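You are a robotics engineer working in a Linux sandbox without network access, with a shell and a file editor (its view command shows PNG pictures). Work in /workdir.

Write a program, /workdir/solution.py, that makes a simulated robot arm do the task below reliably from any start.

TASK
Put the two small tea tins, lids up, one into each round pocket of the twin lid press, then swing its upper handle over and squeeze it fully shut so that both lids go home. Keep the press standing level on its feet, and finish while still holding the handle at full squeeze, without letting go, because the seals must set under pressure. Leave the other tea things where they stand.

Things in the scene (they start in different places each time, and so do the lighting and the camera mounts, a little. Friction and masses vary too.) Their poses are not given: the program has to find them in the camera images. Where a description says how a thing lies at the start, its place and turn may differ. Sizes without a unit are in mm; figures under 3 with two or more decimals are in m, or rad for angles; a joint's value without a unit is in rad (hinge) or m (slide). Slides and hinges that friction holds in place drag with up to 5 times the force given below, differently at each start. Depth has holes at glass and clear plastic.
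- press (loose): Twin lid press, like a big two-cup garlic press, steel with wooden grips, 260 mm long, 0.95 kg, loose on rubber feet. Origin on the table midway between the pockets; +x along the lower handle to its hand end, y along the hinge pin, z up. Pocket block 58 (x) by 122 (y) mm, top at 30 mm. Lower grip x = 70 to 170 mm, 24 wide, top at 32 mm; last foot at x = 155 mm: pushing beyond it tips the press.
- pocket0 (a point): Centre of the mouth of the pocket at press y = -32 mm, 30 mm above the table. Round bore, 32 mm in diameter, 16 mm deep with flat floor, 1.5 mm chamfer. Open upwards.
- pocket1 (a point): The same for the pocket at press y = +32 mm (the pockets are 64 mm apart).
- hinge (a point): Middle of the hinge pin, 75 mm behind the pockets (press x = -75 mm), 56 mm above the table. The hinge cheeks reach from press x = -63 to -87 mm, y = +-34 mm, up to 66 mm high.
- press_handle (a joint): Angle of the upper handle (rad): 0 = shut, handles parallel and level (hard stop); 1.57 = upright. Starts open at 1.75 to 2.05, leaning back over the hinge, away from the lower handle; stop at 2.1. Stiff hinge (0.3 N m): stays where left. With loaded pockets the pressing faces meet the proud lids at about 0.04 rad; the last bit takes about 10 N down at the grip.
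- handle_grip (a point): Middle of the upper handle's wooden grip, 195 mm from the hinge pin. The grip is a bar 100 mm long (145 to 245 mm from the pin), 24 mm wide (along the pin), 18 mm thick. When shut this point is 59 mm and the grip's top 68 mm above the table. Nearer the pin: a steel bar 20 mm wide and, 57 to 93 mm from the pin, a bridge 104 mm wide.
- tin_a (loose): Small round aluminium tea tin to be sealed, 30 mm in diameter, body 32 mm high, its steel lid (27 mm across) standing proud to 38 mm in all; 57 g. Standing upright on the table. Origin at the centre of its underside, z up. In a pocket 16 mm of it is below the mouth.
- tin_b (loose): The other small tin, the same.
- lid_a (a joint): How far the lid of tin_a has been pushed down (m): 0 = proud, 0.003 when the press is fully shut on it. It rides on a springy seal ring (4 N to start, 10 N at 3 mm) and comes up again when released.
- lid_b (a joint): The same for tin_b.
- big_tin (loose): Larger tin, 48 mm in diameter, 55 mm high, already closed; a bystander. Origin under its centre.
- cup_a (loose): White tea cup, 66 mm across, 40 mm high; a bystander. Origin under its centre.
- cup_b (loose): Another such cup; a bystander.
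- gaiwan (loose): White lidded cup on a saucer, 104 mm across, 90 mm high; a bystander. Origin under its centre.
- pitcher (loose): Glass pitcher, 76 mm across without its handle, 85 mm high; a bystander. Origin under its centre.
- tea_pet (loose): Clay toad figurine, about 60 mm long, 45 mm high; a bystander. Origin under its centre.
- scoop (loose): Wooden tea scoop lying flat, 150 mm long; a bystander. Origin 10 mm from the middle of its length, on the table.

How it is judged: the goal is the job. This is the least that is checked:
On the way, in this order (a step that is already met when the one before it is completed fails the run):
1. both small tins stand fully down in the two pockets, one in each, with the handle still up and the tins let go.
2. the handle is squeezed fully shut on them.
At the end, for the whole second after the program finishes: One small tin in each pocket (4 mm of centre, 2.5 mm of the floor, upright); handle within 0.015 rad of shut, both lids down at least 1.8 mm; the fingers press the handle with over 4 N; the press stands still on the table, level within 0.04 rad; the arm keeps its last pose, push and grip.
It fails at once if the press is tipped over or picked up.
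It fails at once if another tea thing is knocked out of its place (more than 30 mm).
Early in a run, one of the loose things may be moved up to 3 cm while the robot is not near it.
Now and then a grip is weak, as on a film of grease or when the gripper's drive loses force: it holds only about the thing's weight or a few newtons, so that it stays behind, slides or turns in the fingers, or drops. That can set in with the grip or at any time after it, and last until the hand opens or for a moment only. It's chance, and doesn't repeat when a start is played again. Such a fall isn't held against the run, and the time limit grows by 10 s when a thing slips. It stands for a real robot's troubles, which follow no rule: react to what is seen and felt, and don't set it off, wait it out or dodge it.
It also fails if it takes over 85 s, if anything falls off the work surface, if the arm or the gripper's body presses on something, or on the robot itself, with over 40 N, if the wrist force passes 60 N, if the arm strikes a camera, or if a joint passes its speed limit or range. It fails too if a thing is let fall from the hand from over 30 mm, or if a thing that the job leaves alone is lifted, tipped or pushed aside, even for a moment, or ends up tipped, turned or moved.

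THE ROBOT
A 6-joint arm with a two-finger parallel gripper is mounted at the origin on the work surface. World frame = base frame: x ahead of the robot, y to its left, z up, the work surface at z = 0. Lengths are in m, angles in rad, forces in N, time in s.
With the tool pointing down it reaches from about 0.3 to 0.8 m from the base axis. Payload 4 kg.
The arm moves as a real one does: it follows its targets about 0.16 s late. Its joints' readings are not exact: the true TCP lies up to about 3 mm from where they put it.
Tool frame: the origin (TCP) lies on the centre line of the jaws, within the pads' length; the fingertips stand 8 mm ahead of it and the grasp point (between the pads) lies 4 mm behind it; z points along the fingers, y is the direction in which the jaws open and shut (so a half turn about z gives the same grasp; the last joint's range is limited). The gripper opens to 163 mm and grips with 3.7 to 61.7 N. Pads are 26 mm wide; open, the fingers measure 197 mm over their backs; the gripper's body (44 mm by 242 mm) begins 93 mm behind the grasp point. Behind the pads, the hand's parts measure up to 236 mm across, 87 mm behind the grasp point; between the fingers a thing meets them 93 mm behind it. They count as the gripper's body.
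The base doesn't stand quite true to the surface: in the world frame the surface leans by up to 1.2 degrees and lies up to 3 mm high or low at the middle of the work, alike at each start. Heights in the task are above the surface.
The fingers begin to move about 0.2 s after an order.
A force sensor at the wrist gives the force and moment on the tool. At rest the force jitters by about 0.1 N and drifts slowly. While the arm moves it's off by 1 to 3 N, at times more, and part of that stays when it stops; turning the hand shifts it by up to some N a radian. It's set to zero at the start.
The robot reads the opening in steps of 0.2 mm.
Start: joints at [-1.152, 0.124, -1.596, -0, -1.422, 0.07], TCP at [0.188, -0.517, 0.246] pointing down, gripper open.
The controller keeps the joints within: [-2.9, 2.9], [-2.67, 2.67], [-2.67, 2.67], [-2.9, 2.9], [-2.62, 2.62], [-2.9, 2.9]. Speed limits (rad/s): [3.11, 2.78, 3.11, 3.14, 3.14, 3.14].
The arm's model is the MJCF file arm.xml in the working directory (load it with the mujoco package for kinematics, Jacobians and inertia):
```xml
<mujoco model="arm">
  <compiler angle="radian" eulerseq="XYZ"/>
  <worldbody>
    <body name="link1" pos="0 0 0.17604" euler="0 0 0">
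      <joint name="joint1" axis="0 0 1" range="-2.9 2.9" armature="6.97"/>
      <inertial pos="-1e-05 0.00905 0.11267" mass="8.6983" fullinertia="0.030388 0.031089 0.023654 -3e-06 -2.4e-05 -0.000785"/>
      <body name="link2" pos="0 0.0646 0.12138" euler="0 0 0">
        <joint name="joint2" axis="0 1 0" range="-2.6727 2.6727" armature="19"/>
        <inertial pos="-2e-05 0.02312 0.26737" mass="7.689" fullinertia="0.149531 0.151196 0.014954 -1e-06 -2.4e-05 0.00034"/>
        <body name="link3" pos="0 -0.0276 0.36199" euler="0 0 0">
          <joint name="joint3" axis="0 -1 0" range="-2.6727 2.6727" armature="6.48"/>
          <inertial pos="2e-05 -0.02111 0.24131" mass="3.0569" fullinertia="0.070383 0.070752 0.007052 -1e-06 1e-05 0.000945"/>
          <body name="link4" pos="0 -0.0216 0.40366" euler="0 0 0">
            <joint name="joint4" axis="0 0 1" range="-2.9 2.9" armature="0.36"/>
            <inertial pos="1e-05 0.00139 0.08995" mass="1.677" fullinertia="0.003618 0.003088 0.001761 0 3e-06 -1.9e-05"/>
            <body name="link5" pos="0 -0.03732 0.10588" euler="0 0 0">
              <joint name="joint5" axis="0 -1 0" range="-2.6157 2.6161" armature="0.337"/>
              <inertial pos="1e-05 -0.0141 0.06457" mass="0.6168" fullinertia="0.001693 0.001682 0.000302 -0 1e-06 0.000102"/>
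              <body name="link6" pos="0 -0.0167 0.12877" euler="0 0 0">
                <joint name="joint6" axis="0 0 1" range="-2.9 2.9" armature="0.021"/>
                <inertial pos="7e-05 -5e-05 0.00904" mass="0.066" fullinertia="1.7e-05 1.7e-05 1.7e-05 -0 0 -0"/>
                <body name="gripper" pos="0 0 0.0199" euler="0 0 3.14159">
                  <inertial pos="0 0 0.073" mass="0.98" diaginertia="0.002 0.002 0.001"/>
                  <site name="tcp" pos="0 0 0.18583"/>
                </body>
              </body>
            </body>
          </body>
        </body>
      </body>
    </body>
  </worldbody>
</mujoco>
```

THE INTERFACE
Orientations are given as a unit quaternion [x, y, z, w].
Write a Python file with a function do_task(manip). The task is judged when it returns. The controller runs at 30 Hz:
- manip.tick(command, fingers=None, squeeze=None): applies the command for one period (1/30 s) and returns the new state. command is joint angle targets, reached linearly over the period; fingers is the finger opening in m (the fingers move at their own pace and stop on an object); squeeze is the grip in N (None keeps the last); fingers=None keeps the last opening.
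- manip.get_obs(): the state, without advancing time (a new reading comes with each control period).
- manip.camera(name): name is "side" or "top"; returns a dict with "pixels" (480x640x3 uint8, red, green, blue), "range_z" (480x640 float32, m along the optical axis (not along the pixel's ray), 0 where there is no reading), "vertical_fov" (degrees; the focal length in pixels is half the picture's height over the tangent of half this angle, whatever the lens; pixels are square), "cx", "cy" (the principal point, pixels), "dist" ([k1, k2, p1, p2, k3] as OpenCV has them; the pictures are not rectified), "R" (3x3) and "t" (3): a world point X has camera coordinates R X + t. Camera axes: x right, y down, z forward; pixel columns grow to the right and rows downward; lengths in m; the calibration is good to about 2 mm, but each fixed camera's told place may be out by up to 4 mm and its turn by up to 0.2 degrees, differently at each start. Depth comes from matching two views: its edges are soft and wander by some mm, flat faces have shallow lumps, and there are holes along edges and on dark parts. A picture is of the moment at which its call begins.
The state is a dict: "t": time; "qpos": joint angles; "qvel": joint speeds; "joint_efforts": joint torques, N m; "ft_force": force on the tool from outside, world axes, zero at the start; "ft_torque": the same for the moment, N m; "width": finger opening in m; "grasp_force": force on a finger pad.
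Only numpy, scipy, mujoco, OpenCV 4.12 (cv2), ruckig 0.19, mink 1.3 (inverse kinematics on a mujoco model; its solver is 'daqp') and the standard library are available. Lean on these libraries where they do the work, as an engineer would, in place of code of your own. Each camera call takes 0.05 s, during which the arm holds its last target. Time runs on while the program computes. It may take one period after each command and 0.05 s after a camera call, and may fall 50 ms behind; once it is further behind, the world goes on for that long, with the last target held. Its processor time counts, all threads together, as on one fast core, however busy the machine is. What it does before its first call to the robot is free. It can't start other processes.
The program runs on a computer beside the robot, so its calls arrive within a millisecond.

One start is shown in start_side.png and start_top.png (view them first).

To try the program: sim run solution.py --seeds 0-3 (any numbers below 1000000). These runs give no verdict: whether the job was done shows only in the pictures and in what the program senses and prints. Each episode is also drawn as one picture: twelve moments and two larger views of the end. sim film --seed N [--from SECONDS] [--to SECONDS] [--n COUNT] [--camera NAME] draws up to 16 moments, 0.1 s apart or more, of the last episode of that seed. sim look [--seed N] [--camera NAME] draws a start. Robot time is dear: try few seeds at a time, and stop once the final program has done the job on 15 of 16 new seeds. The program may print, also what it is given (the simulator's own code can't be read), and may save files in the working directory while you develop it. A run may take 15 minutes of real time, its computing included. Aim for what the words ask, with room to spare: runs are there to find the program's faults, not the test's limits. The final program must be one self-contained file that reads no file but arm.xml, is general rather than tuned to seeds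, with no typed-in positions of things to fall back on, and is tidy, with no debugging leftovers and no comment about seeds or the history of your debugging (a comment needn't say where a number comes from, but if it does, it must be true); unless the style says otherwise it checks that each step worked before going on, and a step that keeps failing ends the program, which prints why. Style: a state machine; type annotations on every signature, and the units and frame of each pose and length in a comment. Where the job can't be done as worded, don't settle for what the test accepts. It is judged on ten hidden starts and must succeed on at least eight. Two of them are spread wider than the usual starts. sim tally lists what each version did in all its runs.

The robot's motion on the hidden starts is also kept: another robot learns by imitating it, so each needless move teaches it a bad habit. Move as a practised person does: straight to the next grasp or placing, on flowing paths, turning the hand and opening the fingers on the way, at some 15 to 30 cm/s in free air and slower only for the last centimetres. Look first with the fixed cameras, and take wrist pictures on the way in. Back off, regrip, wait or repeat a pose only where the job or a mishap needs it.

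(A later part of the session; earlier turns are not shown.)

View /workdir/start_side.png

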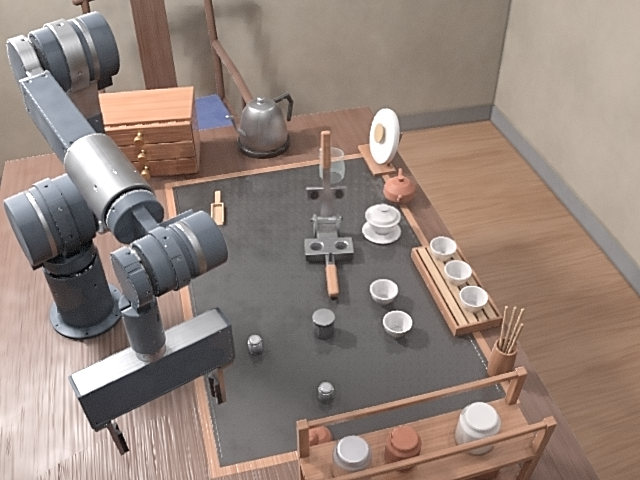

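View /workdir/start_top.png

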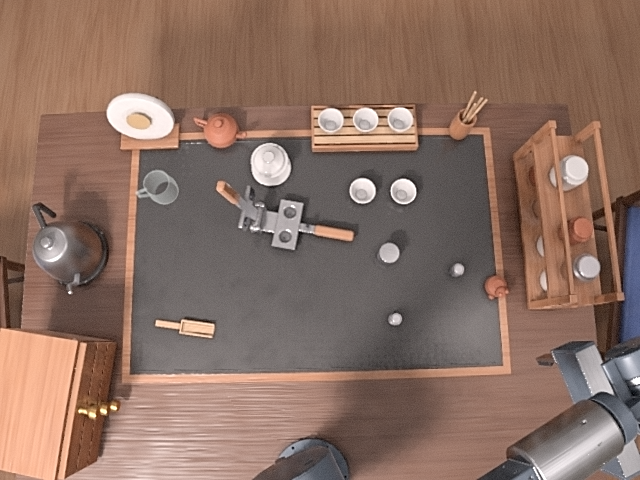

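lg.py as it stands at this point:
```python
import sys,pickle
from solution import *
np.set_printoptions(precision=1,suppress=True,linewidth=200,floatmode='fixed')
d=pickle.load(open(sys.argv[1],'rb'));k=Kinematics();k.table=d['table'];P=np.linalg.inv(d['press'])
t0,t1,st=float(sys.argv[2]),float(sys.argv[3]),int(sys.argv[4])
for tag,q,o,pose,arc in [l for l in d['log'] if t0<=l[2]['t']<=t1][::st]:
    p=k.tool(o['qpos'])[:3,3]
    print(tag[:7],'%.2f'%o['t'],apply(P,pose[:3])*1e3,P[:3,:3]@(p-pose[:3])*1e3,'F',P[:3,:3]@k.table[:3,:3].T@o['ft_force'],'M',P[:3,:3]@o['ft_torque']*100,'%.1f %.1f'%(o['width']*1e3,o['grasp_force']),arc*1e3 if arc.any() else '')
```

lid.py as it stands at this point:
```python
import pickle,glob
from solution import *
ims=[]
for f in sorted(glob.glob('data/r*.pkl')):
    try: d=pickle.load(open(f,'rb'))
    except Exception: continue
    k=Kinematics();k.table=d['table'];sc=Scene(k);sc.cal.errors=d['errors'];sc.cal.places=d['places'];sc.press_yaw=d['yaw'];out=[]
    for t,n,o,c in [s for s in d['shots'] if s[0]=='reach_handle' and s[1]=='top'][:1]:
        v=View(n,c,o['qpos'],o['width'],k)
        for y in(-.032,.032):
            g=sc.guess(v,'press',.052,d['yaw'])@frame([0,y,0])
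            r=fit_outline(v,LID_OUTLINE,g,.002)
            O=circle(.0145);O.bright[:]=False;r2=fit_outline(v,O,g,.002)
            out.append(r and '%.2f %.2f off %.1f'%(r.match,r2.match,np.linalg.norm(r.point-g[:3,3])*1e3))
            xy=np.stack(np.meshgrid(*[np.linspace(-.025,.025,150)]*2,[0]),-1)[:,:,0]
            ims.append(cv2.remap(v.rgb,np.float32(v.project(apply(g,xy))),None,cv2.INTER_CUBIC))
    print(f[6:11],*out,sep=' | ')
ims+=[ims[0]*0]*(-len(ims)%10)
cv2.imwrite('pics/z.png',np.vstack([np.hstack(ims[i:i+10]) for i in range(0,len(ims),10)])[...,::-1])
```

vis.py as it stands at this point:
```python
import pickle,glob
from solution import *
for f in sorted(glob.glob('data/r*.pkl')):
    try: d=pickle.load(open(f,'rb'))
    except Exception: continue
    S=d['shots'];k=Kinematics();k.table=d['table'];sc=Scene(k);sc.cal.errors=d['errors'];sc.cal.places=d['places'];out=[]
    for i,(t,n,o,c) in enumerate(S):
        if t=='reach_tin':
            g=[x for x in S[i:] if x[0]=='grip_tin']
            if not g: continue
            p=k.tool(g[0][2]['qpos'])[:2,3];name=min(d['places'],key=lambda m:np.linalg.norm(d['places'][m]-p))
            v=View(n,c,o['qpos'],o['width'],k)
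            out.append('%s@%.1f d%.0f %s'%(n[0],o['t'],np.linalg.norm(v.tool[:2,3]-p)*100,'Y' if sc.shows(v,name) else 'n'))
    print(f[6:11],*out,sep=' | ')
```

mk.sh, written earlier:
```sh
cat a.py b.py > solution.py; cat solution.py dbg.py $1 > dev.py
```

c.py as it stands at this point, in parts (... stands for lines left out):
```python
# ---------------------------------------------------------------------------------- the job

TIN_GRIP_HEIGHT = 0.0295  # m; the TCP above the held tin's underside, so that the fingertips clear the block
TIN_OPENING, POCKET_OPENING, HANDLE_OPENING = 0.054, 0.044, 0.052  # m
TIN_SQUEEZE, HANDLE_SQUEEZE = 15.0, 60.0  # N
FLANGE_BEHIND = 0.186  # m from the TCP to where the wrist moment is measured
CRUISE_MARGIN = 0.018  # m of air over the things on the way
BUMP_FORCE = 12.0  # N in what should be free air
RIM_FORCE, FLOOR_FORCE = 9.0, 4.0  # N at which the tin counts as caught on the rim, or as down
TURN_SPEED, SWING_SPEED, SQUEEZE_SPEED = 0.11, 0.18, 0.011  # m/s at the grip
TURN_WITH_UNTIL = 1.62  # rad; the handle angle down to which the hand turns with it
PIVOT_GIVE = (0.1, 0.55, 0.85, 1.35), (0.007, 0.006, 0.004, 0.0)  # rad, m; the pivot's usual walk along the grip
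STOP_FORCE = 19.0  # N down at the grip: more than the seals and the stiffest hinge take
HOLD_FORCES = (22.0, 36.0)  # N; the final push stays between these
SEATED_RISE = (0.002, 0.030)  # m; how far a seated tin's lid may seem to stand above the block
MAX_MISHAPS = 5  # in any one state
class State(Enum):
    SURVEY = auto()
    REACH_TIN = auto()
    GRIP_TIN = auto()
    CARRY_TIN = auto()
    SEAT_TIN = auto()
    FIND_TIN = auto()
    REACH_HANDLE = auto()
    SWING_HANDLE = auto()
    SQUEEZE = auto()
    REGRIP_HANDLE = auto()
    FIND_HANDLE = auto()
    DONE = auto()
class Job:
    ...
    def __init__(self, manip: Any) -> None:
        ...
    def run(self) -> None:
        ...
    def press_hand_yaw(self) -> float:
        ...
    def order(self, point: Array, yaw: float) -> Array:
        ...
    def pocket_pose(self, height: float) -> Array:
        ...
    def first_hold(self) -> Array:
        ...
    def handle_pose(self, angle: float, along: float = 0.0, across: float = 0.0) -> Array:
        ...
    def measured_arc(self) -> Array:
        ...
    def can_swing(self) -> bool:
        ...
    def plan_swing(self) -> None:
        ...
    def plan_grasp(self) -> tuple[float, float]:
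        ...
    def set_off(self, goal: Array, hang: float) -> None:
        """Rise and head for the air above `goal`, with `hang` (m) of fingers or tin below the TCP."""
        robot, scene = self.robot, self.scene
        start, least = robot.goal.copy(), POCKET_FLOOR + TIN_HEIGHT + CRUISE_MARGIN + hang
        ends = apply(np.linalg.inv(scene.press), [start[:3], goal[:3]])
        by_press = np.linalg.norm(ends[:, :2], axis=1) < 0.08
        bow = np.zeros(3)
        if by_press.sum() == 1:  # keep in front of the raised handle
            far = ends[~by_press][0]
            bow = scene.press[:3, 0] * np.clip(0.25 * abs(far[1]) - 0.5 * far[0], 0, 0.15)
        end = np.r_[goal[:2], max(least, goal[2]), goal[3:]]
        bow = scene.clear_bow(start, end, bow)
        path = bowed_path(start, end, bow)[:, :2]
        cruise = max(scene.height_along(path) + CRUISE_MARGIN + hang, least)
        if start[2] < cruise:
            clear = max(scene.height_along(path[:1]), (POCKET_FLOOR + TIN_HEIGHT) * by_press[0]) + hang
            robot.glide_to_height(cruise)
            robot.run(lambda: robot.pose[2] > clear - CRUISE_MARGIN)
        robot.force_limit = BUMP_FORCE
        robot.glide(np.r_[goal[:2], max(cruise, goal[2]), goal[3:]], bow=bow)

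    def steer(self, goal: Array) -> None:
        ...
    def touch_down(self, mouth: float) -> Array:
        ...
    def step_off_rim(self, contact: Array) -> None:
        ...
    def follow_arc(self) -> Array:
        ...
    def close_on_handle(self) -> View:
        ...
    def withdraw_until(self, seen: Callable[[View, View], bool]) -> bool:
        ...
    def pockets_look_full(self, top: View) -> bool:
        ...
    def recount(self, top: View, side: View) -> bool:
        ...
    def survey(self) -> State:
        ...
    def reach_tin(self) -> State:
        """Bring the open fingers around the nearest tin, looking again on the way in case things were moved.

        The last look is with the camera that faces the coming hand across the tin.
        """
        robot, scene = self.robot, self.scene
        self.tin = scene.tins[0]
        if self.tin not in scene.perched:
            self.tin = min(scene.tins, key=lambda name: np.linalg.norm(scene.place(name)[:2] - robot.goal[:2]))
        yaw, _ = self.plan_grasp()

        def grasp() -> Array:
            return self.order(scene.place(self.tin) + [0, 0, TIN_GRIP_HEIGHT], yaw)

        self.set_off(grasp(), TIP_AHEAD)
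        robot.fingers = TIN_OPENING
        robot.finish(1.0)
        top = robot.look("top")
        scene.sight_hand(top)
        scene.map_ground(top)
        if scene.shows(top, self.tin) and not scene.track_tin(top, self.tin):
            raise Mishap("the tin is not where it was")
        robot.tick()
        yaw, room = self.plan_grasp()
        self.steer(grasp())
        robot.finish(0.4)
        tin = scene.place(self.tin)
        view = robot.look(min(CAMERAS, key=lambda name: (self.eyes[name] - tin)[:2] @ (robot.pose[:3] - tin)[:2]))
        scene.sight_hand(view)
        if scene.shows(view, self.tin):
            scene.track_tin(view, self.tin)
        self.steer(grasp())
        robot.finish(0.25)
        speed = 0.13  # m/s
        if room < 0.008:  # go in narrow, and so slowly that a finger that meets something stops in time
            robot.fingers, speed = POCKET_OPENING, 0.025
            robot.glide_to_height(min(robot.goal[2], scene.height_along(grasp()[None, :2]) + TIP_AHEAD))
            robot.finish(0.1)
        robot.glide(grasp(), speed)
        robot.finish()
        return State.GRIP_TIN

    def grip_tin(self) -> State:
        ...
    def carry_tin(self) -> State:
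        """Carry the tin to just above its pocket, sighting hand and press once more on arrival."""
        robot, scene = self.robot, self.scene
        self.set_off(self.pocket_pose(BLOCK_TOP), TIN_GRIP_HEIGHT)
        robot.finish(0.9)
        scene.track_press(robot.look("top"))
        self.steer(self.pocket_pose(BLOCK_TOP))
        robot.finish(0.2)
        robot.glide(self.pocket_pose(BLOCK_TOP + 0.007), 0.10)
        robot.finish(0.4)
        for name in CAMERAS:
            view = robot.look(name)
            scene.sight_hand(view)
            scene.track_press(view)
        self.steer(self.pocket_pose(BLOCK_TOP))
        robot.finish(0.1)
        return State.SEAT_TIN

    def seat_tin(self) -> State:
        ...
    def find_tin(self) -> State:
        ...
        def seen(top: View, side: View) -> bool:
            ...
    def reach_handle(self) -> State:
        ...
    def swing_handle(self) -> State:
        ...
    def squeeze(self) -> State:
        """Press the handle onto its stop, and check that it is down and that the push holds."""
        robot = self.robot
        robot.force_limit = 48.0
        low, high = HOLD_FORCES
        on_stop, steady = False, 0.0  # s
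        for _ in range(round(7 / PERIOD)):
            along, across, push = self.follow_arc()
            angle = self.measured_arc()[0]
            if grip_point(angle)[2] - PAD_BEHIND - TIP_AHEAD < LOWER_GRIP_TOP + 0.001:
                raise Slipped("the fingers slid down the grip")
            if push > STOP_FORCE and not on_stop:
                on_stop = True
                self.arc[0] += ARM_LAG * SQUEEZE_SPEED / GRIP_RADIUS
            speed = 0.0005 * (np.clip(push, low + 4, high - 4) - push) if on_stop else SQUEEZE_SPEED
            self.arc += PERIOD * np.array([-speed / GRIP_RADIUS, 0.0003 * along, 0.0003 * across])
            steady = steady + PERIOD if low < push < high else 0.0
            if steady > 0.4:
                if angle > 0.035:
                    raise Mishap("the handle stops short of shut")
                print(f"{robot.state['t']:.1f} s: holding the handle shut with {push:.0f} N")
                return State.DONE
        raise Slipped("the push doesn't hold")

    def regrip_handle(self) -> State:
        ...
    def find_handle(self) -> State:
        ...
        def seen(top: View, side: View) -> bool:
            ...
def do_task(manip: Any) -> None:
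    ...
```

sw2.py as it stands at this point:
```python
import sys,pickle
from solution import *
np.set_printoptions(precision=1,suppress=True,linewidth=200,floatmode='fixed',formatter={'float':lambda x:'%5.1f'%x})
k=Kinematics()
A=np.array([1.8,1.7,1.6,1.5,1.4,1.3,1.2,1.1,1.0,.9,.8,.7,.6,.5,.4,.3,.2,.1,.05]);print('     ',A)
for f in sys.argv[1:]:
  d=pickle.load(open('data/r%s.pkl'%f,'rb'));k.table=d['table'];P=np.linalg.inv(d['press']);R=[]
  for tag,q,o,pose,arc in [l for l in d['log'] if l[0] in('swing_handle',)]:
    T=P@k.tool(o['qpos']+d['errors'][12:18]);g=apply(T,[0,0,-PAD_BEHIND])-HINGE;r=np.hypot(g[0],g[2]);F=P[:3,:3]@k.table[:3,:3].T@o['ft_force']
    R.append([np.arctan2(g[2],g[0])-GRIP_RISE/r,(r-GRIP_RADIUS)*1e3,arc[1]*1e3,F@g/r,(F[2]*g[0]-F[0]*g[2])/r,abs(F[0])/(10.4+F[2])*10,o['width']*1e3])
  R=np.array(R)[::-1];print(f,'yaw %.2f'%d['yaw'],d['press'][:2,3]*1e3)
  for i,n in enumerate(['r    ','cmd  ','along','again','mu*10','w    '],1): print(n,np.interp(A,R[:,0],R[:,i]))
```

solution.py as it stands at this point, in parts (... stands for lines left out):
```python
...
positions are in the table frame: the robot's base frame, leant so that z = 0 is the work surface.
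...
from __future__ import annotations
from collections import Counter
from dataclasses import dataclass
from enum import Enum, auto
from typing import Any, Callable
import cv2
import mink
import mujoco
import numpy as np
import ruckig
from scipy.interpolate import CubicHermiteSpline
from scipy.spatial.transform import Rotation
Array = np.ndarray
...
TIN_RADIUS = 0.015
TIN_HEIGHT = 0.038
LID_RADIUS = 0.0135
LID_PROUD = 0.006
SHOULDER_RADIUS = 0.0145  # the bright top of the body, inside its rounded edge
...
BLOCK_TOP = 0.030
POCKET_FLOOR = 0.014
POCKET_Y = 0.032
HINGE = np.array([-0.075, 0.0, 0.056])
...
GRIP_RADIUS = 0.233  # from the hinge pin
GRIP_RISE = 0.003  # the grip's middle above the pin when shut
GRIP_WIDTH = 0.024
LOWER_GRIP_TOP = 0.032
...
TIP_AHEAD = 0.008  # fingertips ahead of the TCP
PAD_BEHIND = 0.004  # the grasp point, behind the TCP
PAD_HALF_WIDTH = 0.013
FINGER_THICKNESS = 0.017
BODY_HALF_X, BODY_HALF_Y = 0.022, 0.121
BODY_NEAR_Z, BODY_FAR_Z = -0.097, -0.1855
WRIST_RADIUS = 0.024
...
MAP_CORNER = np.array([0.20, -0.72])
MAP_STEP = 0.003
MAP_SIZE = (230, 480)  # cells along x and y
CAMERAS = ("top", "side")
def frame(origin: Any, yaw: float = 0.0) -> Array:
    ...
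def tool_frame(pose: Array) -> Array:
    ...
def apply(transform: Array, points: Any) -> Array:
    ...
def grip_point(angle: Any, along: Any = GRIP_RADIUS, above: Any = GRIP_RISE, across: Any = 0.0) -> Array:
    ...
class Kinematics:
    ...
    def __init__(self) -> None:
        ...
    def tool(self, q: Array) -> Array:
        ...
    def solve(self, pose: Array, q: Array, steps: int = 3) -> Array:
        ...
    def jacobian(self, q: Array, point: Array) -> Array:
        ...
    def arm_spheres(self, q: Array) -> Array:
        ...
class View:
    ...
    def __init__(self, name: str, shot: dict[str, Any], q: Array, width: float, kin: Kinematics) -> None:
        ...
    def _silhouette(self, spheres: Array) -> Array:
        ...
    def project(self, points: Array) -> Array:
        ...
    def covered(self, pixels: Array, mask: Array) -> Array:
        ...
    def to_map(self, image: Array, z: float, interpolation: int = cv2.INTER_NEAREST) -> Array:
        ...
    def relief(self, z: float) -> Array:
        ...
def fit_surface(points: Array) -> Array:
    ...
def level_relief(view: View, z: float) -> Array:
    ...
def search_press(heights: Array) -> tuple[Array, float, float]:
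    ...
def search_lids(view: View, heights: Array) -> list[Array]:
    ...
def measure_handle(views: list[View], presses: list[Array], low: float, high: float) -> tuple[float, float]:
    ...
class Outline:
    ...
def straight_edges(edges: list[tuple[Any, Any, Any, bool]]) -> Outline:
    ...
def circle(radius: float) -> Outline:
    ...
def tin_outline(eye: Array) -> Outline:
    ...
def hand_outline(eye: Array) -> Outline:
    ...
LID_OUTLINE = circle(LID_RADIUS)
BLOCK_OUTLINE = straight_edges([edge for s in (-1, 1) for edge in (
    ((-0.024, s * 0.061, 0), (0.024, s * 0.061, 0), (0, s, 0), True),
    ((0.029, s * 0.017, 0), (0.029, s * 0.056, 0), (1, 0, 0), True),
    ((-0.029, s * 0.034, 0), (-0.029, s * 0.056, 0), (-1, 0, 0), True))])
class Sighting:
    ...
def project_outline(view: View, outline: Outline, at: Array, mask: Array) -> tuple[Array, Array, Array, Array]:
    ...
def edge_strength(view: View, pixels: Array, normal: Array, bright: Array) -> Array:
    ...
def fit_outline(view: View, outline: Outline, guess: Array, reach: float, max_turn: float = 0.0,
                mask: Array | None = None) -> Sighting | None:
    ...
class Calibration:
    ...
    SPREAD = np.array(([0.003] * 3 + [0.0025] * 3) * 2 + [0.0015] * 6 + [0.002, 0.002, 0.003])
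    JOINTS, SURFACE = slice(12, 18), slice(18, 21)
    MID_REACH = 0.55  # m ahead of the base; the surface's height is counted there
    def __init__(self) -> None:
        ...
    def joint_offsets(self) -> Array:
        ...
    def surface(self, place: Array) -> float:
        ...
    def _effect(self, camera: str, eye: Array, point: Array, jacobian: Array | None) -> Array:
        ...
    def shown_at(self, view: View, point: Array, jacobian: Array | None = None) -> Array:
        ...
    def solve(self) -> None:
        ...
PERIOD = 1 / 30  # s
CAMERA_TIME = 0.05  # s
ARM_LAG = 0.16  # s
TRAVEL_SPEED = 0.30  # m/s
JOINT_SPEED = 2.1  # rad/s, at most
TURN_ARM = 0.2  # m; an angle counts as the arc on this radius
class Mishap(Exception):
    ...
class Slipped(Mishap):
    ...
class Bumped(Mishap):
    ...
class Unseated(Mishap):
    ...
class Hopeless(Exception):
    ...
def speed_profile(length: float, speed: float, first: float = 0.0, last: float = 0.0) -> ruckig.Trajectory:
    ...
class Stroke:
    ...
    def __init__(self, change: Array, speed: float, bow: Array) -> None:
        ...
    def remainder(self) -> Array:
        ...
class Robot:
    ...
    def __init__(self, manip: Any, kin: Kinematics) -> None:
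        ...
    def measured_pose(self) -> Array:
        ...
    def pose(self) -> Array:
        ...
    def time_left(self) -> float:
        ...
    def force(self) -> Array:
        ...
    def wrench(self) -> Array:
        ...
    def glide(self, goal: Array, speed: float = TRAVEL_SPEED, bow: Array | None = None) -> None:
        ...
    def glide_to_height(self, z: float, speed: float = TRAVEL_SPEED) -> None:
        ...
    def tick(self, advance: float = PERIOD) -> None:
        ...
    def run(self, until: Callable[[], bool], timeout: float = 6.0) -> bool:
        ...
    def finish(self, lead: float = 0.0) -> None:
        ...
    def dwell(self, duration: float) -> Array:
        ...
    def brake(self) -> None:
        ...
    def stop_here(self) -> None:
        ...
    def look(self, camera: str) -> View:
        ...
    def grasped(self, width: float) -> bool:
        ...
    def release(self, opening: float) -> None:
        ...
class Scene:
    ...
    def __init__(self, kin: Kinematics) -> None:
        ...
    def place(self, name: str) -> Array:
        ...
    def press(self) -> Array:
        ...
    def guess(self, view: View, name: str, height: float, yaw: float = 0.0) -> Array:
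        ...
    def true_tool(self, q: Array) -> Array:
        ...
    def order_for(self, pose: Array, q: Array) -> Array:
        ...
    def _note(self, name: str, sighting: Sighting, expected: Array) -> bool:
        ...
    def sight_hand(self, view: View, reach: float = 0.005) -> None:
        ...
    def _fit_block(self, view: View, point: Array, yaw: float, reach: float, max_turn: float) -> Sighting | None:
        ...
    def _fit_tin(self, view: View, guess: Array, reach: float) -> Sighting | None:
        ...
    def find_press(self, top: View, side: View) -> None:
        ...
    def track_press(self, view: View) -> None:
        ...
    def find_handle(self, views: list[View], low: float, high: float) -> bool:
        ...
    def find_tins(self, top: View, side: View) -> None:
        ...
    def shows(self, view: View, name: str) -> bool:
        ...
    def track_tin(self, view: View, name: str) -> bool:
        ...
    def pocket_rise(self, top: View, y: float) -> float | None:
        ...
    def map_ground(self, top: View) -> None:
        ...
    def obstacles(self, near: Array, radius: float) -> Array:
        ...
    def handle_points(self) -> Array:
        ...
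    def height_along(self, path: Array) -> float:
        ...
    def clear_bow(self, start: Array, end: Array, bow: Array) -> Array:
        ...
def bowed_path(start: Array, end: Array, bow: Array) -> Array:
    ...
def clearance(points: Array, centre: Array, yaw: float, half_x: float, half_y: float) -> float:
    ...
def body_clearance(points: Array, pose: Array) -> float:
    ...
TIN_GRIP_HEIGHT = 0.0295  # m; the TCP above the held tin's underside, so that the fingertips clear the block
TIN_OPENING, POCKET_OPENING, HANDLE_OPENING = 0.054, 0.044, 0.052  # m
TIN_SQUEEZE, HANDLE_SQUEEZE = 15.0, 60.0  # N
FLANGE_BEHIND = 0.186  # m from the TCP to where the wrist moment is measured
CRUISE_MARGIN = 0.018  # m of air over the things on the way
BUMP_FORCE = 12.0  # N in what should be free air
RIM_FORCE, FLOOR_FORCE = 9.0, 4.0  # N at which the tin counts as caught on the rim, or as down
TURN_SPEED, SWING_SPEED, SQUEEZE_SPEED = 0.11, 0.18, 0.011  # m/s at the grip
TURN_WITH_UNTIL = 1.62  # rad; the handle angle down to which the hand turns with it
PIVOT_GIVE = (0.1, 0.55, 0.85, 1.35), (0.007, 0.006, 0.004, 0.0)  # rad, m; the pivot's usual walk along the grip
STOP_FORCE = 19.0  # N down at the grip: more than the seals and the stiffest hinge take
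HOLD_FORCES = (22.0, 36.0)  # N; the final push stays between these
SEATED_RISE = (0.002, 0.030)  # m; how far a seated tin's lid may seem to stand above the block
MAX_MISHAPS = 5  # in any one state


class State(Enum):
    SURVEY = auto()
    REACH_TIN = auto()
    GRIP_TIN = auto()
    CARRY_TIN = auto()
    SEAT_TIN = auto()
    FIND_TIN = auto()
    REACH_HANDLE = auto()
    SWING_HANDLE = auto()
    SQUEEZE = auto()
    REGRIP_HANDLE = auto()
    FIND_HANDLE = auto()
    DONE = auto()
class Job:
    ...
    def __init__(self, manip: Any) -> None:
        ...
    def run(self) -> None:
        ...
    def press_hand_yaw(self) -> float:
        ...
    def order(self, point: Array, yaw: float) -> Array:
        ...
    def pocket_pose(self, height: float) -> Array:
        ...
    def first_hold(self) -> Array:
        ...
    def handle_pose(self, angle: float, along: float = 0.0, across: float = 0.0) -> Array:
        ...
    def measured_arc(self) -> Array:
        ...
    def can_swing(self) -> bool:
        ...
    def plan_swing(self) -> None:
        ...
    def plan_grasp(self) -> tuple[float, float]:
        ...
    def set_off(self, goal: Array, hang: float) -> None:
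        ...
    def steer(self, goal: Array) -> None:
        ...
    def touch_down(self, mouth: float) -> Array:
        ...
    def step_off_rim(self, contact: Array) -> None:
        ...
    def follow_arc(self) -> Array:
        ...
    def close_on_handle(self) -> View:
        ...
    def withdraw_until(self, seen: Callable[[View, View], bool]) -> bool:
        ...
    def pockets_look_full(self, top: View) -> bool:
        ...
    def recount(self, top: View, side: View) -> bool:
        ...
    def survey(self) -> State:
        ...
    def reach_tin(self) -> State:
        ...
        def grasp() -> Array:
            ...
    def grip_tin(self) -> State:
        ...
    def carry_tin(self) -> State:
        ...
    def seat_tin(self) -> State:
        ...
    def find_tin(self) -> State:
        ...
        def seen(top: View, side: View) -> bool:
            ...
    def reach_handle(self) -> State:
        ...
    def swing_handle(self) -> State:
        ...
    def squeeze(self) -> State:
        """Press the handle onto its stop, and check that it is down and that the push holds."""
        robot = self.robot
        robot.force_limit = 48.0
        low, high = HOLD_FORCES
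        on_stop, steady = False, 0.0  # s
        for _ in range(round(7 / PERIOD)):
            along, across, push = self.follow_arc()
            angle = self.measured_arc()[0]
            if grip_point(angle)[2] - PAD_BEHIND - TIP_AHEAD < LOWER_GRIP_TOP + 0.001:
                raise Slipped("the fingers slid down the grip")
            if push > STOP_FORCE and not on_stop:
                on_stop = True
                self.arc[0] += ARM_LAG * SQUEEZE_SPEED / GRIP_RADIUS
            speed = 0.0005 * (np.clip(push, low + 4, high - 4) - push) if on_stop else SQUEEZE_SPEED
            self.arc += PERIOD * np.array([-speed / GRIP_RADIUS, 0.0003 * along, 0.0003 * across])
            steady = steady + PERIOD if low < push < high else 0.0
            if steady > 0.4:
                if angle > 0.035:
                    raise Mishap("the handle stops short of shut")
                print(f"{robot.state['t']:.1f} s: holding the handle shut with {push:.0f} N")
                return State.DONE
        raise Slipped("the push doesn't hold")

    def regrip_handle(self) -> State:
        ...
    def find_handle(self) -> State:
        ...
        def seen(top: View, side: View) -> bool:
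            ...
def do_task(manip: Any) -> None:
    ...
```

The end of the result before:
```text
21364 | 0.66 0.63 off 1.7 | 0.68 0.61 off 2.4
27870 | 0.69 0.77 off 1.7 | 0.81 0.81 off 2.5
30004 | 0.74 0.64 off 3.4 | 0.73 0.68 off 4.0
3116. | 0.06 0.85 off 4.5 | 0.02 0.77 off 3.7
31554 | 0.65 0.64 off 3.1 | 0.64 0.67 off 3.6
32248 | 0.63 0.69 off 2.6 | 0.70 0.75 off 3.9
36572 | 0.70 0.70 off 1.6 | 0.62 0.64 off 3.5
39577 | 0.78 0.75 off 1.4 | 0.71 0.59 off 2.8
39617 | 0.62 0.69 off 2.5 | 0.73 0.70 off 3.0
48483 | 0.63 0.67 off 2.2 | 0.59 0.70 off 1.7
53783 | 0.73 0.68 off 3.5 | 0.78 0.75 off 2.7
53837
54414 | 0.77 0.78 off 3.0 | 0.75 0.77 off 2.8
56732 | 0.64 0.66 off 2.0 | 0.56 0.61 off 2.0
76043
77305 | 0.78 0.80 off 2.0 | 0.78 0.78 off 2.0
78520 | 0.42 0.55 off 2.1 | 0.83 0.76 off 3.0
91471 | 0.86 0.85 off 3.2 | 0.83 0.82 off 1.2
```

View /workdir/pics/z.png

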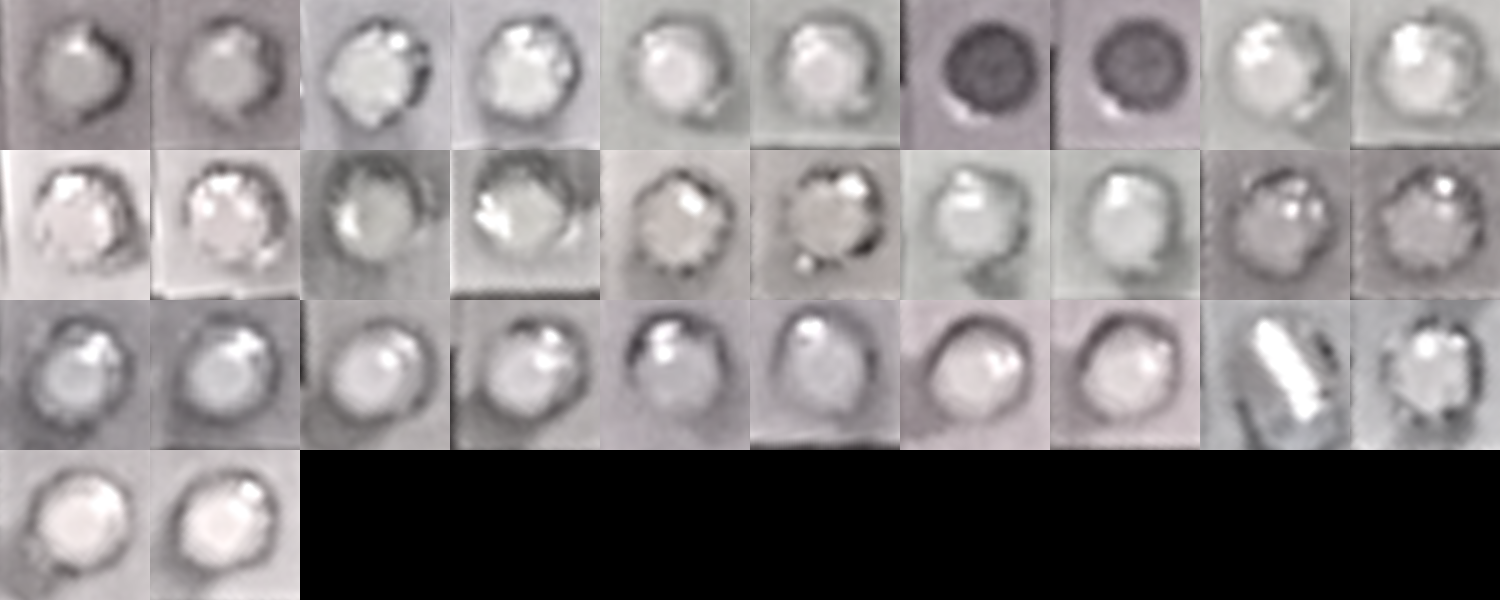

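```bash
cd /workdir && python - <<'E'
s=open('c.py').read()
s=s.replace("""            robot.glide_to_height(cruise)
            robot.run(""","""            robot.glide_to_height(cruise)
            if start[2] < clear:
                robot.dwell(RISE_LEAD)
            robot.run(""")
s=s.replace("BUMP_FORCE = 12.0","RISE_LEAD = 0.23  # s by which rising precedes travel, so that the fingers leave a tin without brushing it\nBUMP_FORCE = 12.0")
s=s.replace("""                if angle > 0.035:
                    raise Mishap("the handle stops short of shut")
""","""                if angle > 0.02:
                    raise Hopeless("the handle stops short of shut: something is in its way")
""")
s=s.replace("""        robot.finish(0.4)
        tin = scene.place""","""        robot.finish(0.6)
        tin = scene.place""")
open('c.py','w').write(s)
E
sh mk.sh; sim run dev.py --seeds 15,18; python lg.py data/r78520.pkl 7.2 8.4 2 | cut -c1-130; python lid.py | grep -E "78520|32248"; python vis.py | grep -E "78520|32248"
```

```text
seed 15: ran (25.12 s, 0.22 s of it while the program computed)
  peaks (forces smoothed over 0.04 s; joint_speed as a share of its limit): {'wrist_N': 28.17, 'joint_speed': 0.24}
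  printed:
      touch depth 16.5 w 28.5>28.5 lat [0.1 0.1] Flat 1.8
      touch depth 16.6 w 28.5>28.5 lat [0.1 0. ] Flat 2.1
    22.7 s: holding the handle shut with 27 N
    DONE
    survey@0.1 reach_tin@0.1 grip_tin@2.5 carry_tin@3.0 seat_tin@6.3 reach_tin@8.0 grip_tin@10.8 carry_tin@11.2 seat_tin@14.0 reach_handle@15.7 swing_handle@17.8 squeeze@21.0 end 22.7
      swing F max 18.6 med 12.5 arc [-46.2  10.2  -3.9] meas [-31.4   6.7  -0.6] rises [25, 23] turns 0 th 1.93 F [-4.9 -2.2 26.9] press [529.3 214. ] -1.45
      1s later [-3.4 -1.8 28.2] 0.02343 59.972931146621704
      slid [ 1.  -0.6  0. ] -0.011 0.99
    data/r32248.pkl
seed 18: ran (23.62 s, 0.22 s of it while the program computed)
  peaks (forces smoothed over 0.04 s; joint_speed as a share of its limit): {'wrist_N': 31.61, 'joint_speed': 0.43}
  printed:
      touch depth 17.0 w 28.5>28.5 lat [0.1 0.1] Flat 1.4
      touch depth 16.7 w 28.5>28.5 lat [0.1 0. ] Flat 1.3
    21.2 s: holding the handle shut with 28 N
    DONE
    survey@0.1 reach_tin@0.1 grip_tin@2.6 carry_tin@3.1 seat_tin@5.6 reach_tin@7.3 grip_tin@9.7 carry_tin@10.1 seat_tin@12.4 reach_handle@14.0 swing_handle@16.2 squeeze@19.6 end 21.2
      swing F max 16.4 med 10.9 arc [-38.9   8.4  -2.2] meas [-28.1   4.8  -0.9] rises [24, 22] turns 0 th 2.05 F [-6.5  0.9 28. ] press [480.6  85.6] -2.17
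      1s later [-2.5  1.8 23.6] 0.02343 59.98787820339203
      slid [-0.9  0.   0. ] 0.002 0.96
    data/r78520.pkl
seed 15 drawn, picture: /workdir/pics/film_45_15.png
seed 18 drawn, picture: /workdir/pics/film_45_18.png
2 run
seat_ti 7.20 [ -0.2 -32.6  45.7] [-0.0  0.0 -1.7] F [ 1.1 -1.9 22.0] M [-40.8 -36.1   1.1] 28.5 15.0 
seat_ti 7.27 [ -0.2 -32.6  45.7] [-0.0  0.0 -1.6] F [ 1.1 -1.7 20.0] M [-35.6 -35.6   1.5] 28.5 15.0 
seat_ti 7.33 [ -0.2 -32.6  45.7] [ 0.1 -0.1 -1.8] F [-1.1  0.8  1.1] M [7.2 7.3 0.5] 35.3 0.0 
reach_t 7.45 [ -0.2 -32.6  46.3] [ 0.2 -0.2 -2.5] F [-0.8  0.3  0.4] M [2.2 1.5 0.9] 43.2 0.0 
reach_t 7.52 [ -0.2 -32.6  49.0] [ 0.6 -0.5 -5.0] F [-0.4  0.3  0.0] M [1.1 0.4 0.1] 43.9 0.0 
reach_t 7.58 [ -0.2 -32.6  54.4] [ 1.1 -0.9 -9.7] F [-0.5  0.4 -0.4] M [1.7 2.1 1.1] 43.9 0.0 
reach_t 7.65 [ -0.1 -32.5  61.4] [  1.9  -1.6 -14.7] F [-0.7  0.4 -0.4] M [0.4 1.0 1.2] 44.1 0.0 
reach_t 7.72 [  0.3 -31.9  68.4] [  1.9  -2.7 -17.3] F [-0.8  0.2 -1.1] M [-0.7 -0.7  0.7] 44.1 0.0 
reach_t 7.78 [  2.0 -29.4  74.0] [ -0.5  -4.7 -16.1] F [-1.0  0.4 -0.1] M [0.7 0.6 0.4] 44.1 0.0 
reach_t 7.85 [  5.7 -23.9  76.9] [ -5.4  -9.0 -11.1] F [-1.2  0.4  0.1] M [-2.4  3.0  0.9] 46.2 0.0 
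reach_t 7.92 [ 11.6 -15.1  77.7] [-11.3 -15.0  -5.1] F [-1.0  0.3  0.5] M [-4.3  5.5  0.8] 52.0 0.0 
reach_t 7.98 [19.7 -3.0 77.7] [-16.7 -21.6  -0.8] F [-1.5 -0.2 -0.1] M [-4.8  5.8  1.5] 53.5 0.0 
reach_t 8.05 [29.7 11.8 77.7] [-21.2 -28.1   1.2] F [-1.0  0.5  0.6] M [-4.2  4.4  1.2] 54.0 0.0 
reach_t 8.12 [40.6 28.0 77.7] [-24.5 -33.4   2.1] F [-1.0 -0.3  0.9] M [-3.3  3.7  1.2] 54.0 0.0 
reach_t 8.18 [51.8 44.6 77.7] [-26.6 -36.6   2.3] F [-1.7 -0.5  0.3] M [-2.4  2.1  1.7] 54.0 0.0 
reach_t 8.25 [63.0 61.2 77.7] [-27.5 -38.0   2.2] F [ 0.1 -1.1  0.3] M [-0.7  1.9  1.2] 54.0 0.0 
reach_t 8.37 [82.5 90.2 77.7] [-27.6 -38.0   2.0] F [0.3 0.8 0.5] M [ 7.8 -5.3  1.8] 54.0 0.0 
32248 | 0.54 0.72 off 2.8 | 0.62 0.66 off 1.9
78520 | 0.76 0.74 off 2.9 | 0.79 0.80 off 3.1
32248 | t@1.1 d20 Y | t@1.5 d10 Y | t@9.4 d25 Y | s@9.8 d14 Y
78520 | t@1.2 d23 Y | t@1.6 d12 Y | t@8.3 d25 Y | s@8.7 d14 Y
```

```bash
cd /workdir && python - <<'E'
import pickle
from solution import *
for f in '32248 78520 30004 53783 56732 39577'.split():
    d=pickle.load(open('data/r%s.pkl'%f,'rb'));k=Kinematics();k.table=d['table'];P=np.linalg.inv(d['press']);o=d['log'][-1][2]
    T=P@k.tool(o['qpos']+d['errors'][12:18]);R=P[:3,:3]@k.table[:3,:3].T;F=R@o['ft_force'];M=R@o['ft_torque'];fl=apply(T,[0,0,-.186])
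    M0=M+np.cross(fl,F)
    print(f,'hand x %.0f'%(T[0,3]*1e3),'line of push meets table at x %.0f'%(-M0[1]/F[2]*1e3),'tip z %.1f'%(T[2,3]*1e3-8),F.round(1))
E
sed -n '/^class Job/,/# Poses/p;/# Moves/,/# States/p' c.py; awk 'length>120{print FNR": "length}' solution.py; grep -nE "seed|debug|TODO" solution.py
```

```text
32248 hand x 165 line of push meets table at x 137 tip z 39.5 [ 1.4 -4.1 28.1]
78520 hand x 163 line of push meets table at x 132 tip z 40.4 [ 0.1 -3.4 23.6]
30004 hand x 165 line of push meets table at x 137 tip z 36.5 [ 1.1 -4.4 28.2]
53783 hand x 165 line of push meets table at x 141 tip z 40.6 [-0.1 -5.2 26.7]
56732 hand x 163 line of push meets table at x 140 tip z 36.3 [ 0.6 -4.2 31.3]
39577 hand x 162 line of push meets table at x 131 tip z 43.7 [ 1.3 -3.6 26.2]
class Job:
    """The state machine: each state's method does its step, checks it and returns the next state."""

    def __init__(self, manip: Any) -> None:
        self.kin = Kinematics()
        state = manip.get_obs()
        shots = {name: manip.camera(name) for name in CAMERAS}
        views = [View(name, shot, state["qpos"], state["width"], self.kin) for name, shot in shots.items()]
        a, b, _ = np.mean([fit_surface(view.relief(0.0)) for view in views], axis=0)
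        self.kin.table = frame([0, 0, -a * Calibration.MID_REACH])
        self.kin.table[:3, :3] = Rotation.from_rotvec([b, -a, 0]).as_matrix()
        self.first_views = [View(name, shot, state["qpos"], state["width"], self.kin) for name, shot in shots.items()]
        self.eyes = {view.name: view.eye for view in self.first_views}  # the cameras' places (m)
        self.robot, self.scene = Robot(manip, self.kin), Scene(self.kin)
        self.home = self.robot.goal.copy()  # a pose at which the arm hides nothing
        self.empty = [-POCKET_Y, POCKET_Y]  # the empty pockets' y (m, press frame), the next one first
        self.tin = ""  # the tin being fetched
        self.grasp_q, self.grasp_width = self.robot.q, 0.0  # joint readings and opening (m) when it was gripped
        self.half_turns = 0  # of the hand's yaw from the press's
        self.reach_tilt = 0.0  # rad; the hand's pitch when it takes the raised handle
        self.arc = np.zeros(3)  # the ordered handle angle (rad) and the hand's give along and across the handle (m)

    def run(self) -> None:
        """Step through the states; after a mishap go to the state that puts it right."""
        steps = {State.SURVEY: (self.survey, State.SURVEY),
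                 State.REACH_TIN: (self.reach_tin, State.FIND_TIN),
                 State.GRIP_TIN: (self.grip_tin, State.FIND_TIN),
                 State.CARRY_TIN: (self.carry_tin, State.FIND_TIN),
                 State.SEAT_TIN: (self.seat_tin, State.FIND_TIN),
                 State.FIND_TIN: (self.find_tin, State.FIND_TIN),
                 State.REACH_HANDLE: (self.reach_handle, State.FIND_HANDLE),
                 State.SWING_HANDLE: (self.swing_handle, State.FIND_HANDLE),
                 State.SQUEEZE: (self.squeeze, State.REGRIP_HANDLE),
                 State.REGRIP_HANDLE: (self.regrip_handle, State.FIND_HANDLE),
                 State.FIND_HANDLE: (self.find_handle, State.FIND_HANDLE)}
        state, mishaps = State.SURVEY, Counter()
        while state is not State.DONE:
            step, remedy = steps[state]
            try:
                state = step()
            except Mishap as mishap:
                print(f"{self.robot.state['t']:.1f} s, {state.name}: {mishap}")
                mishaps[state] += 1
                if mishaps[state] >= MAX_MISHAPS:
                    raise Hopeless(f"{state.name} keeps failing: {mishap}") from mishap
                if isinstance(mishap, Bumped):
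                    self.robot.stop_here()
                self.robot.force_limit = np.inf
                state = State.FIND_TIN if isinstance(mishap, Unseated) else remedy

    # Poses.
    # Moves.

    def set_off(self, goal: Array, hang: float) -> None:
        """Rise and head for the air above `goal`, with `hang` (m) of fingers or tin below the TCP."""
        robot, scene = self.robot, self.scene
        start, least = robot.goal.copy(), POCKET_FLOOR + TIN_HEIGHT + CRUISE_MARGIN + hang
        ends = apply(np.linalg.inv(scene.press), [start[:3], goal[:3]])
        by_press = np.linalg.norm(ends[:, :2], axis=1) < 0.08
        bow = np.zeros(3)
        if by_press.sum() == 1:  # keep in front of the raised handle
            far = ends[~by_press][0]
            bow = scene.press[:3, 0] * np.clip(0.25 * abs(far[1]) - 0.5 * far[0], 0, 0.15)
        end = np.r_[goal[:2], max(least, goal[2]), goal[3:]]
        bow = scene.clear_bow(start, end, bow)
        path = bowed_path(start, end, bow)[:, :2]
        cruise = max(scene.height_along(path) + CRUISE_MARGIN + hang, least)
        if start[2] < cruise:
            clear = max(scene.height_along(path[:1]), (POCKET_FLOOR + TIN_HEIGHT) * by_press[0]) + hang
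            robot.glide_to_height(cruise)
            if start[2] < clear:
                robot.dwell(RISE_LEAD)
            robot.run(lambda: robot.pose[2] > clear - CRUISE_MARGIN)
        robot.force_limit = BUMP_FORCE
        robot.glide(np.r_[goal[:2], max(cruise, goal[2]), goal[3:]], bow=bow)

    def steer(self, goal: Array) -> None:
        """Bend the way so that it ends above `goal`."""
        self.robot.glide(np.r_[goal[:2], self.robot.goal[2], goal[3:]])

    def touch_down(self, mouth: float) -> Array:
        """Lower the held tin, yielding sideways, until it bears on something; returns the wrench from before that.

        `mouth` is the TCP's height (m) with the tin at the pocket's mouth. The way is slowest there and at the floor.
        """
        robot = self.robot
        free = robot.wrench
        while (depth := mouth - robot.goal[2]) < 0.026:
            force = robot.force - free[:3]
            if force[2] > (FLOOR_FORCE if depth > 0.012 else RIM_FORCE):
                robot.stop_here()
                return free
            if np.linalg.norm(force) < 1.5:
                free += 0.15 * (robot.wrench - free)
            give = 0.0015 * force[:2] * max(1 - 1.2 / max(np.linalg.norm(force[:2]), 1e-6), 0)  # m/s
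            speed = np.interp(1000 * depth, (-6, -1, 4, 7, 11, 15), (0.03, 0.015, 0.015, 0.025, 0.025, 0.012))
            robot.goal[:3] += PERIOD * np.r_[np.clip(give, -0.008, 0.008), -speed]
            robot.tick()
        raise Slipped("the tin slid in the fingers")

    def step_off_rim(self, contact: Array) -> None:
        """Ease the tin off the rim, away from the side on which the wrench `contact` (N, N m) shows it to bear."""
        robot = self.robot
        fx, fy, _, mx, my, _ = contact
        lever = FLANGE_BEHIND + TIN_GRIP_HEIGHT
        away = np.array([my + lever * fx, lever * fy - mx]) + 0.003 * np.array([fx, fy])
        robot.glide(robot.goal + np.r_[0.002 * away / np.linalg.norm(away), 0.004, 0, 0])
        robot.finish()
        robot.run(lambda: np.all(np.abs(robot.measured_pose() - robot.goal)[:3] < [0.0005, 0.0005, 0.0025]), 0.8)

    def follow_arc(self) -> Array:
        """Order the pose of `self.arc` for one period; returns the force (N) along, across and against the swing."""
        self.robot.goal = self.handle_pose(*self.arc)
        self.robot.tick()
        angle = self.measured_arc()[0]
        fx, fy, fz = self.scene.press[:3, :3].T @ self.robot.force
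        return np.array([fx * np.cos(angle) + fz * np.sin(angle), fy, fz * np.cos(angle) - fx * np.sin(angle)])

    def close_on_handle(self) -> View:
        """Close the fingers on the grip; returns a top view taken meanwhile."""
        robot = self.robot
        robot.fingers, robot.squeeze, robot.force_limit = 0.0, HANDLE_SQUEEZE, np.inf
        top = robot.look("top")
        if not robot.grasped(GRIP_WIDTH):
            raise Mishap("no handle between the fingers")
        robot.least_width = robot.state["width"] - 0.002
        return top

    def withdraw_until(self, seen: Callable[[View, View], bool]) -> bool:
        """End the strokes under way, then go towards the start pose until top and side view satisfy `seen`."""
        robot = self.robot
        robot.finish(0.1)
        if seen(robot.look("top"), robot.look("side")):
            return True
        self.set_off(self.home, TIP_AHEAD)
        while robot.time_left:
            robot.dwell(0.3)
            if seen(robot.look("top"), robot.look("side")):
                robot.brake()
                return True
        return False

    def pockets_look_full(self, top: View) -> bool:
        """False if a pocket shows no seated tin. A hidden one is taken on the word of the touch at its floor."""
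        rises = [self.scene.pocket_rise(top, y) for y in (-POCKET_Y, POCKET_Y)]
        return all(rise is None or SEATED_RISE[0] < rise < SEATED_RISE[1] for rise in rises)

    def recount(self, top: View, side: View) -> bool:
        """See which pockets are filled and where the other tins stand; False if not all of them show."""
        scene = self.scene
        scene.track_press(top)
        known, empty = scene.tins, []
        scene.find_tins(top, side)
        for y in (-POCKET_Y, POCKET_Y):
            rise = scene.pocket_rise(top, y)
            if rise is None and y in self.empty or rise is not None and rise < SEATED_RISE[0]:
                empty.append(y)
            elif rise is not None and rise > SEATED_RISE[1]:
                empty.insert(0, y)
                scene.tins.insert(0, f"tin on the rim at {y}")
                scene.perched[scene.tins[0]] = apply(scene.press, [0, y, BLOCK_TOP])
        if len(scene.tins) < len(empty):
            scene.tins = known
            return False
        self.empty = empty
        scene.map_ground(top)
        return True

    # States.
```

```bash
cd /workdir && sed -i 's/SEATED_RISE = (0.002, 0.030)/SEATED_RISE = (0.002, 0.032)/' c.py && python - <<'E'
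s=open('c.py').read()
s=s.replace('''holding the handle shut with {push:.0f} N")''','''holding the handle shut with {push:.0f} N, pads at {angle:.3f} rad")''')
open('c.py','w').write(s)
E
sh mk.sh; awk 'length>120{print FNR": "length}' solution.py; md5sum solution.py; sim run solution.py --seeds 100-103
```

```text
e1029a22b9c7a1cd3532c5336f71d9f7  solution.py
seed 100: stopped at 2.24 s: the force at the wrist passed 60 N (2.24 s, 0.22 s of it while the program computed)
  peaks (forces smoothed over 0.04 s; joint_speed as a share of its limit): {'wrist_N': 68.77, 'joint_speed': 0.56}
  printed:
    2.2 s, REACH_TIN: the hand met something
seed 101: ran (25.92 s, 0.22 s of it while the program computed)
  peaks (forces smoothed over 0.04 s; joint_speed as a share of its limit): {'wrist_N': 27.23, 'joint_speed': 0.28}
  printed:
    10.8 s, CARRY_TIN: the thing has left the fingers
    24.6 s: holding the handle shut with 27 N, pads at -0.034 rad
seed 102: ran (25.15 s, 0.22 s of it while the program computed)
  peaks (forces smoothed over 0.04 s; joint_speed as a share of its limit): {'wrist_N': 30.75, 'joint_speed': 0.29}
  printed:
    23.9 s: holding the handle shut with 30 N, pads at -0.033 rad
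seed 103: ran (22.62 s, 0.22 s of it while the program computed)
  peaks (forces smoothed over 0.04 s; joint_speed as a share of its limit): {'wrist_N': 32.35, 'joint_speed': 0.19}
  printed:
    21.3 s: holding the handle shut with 31 N, pads at -0.036 rad
seed 100 drawn, picture: /workdir/pics/film_49_100.png
seed 101 drawn, picture: /workdir/pics/film_49_101.png
seed 102 drawn, picture: /workdir/pics/film_49_102.png
seed 103 drawn, picture: /workdir/pics/film_49_103.png
4 run
```

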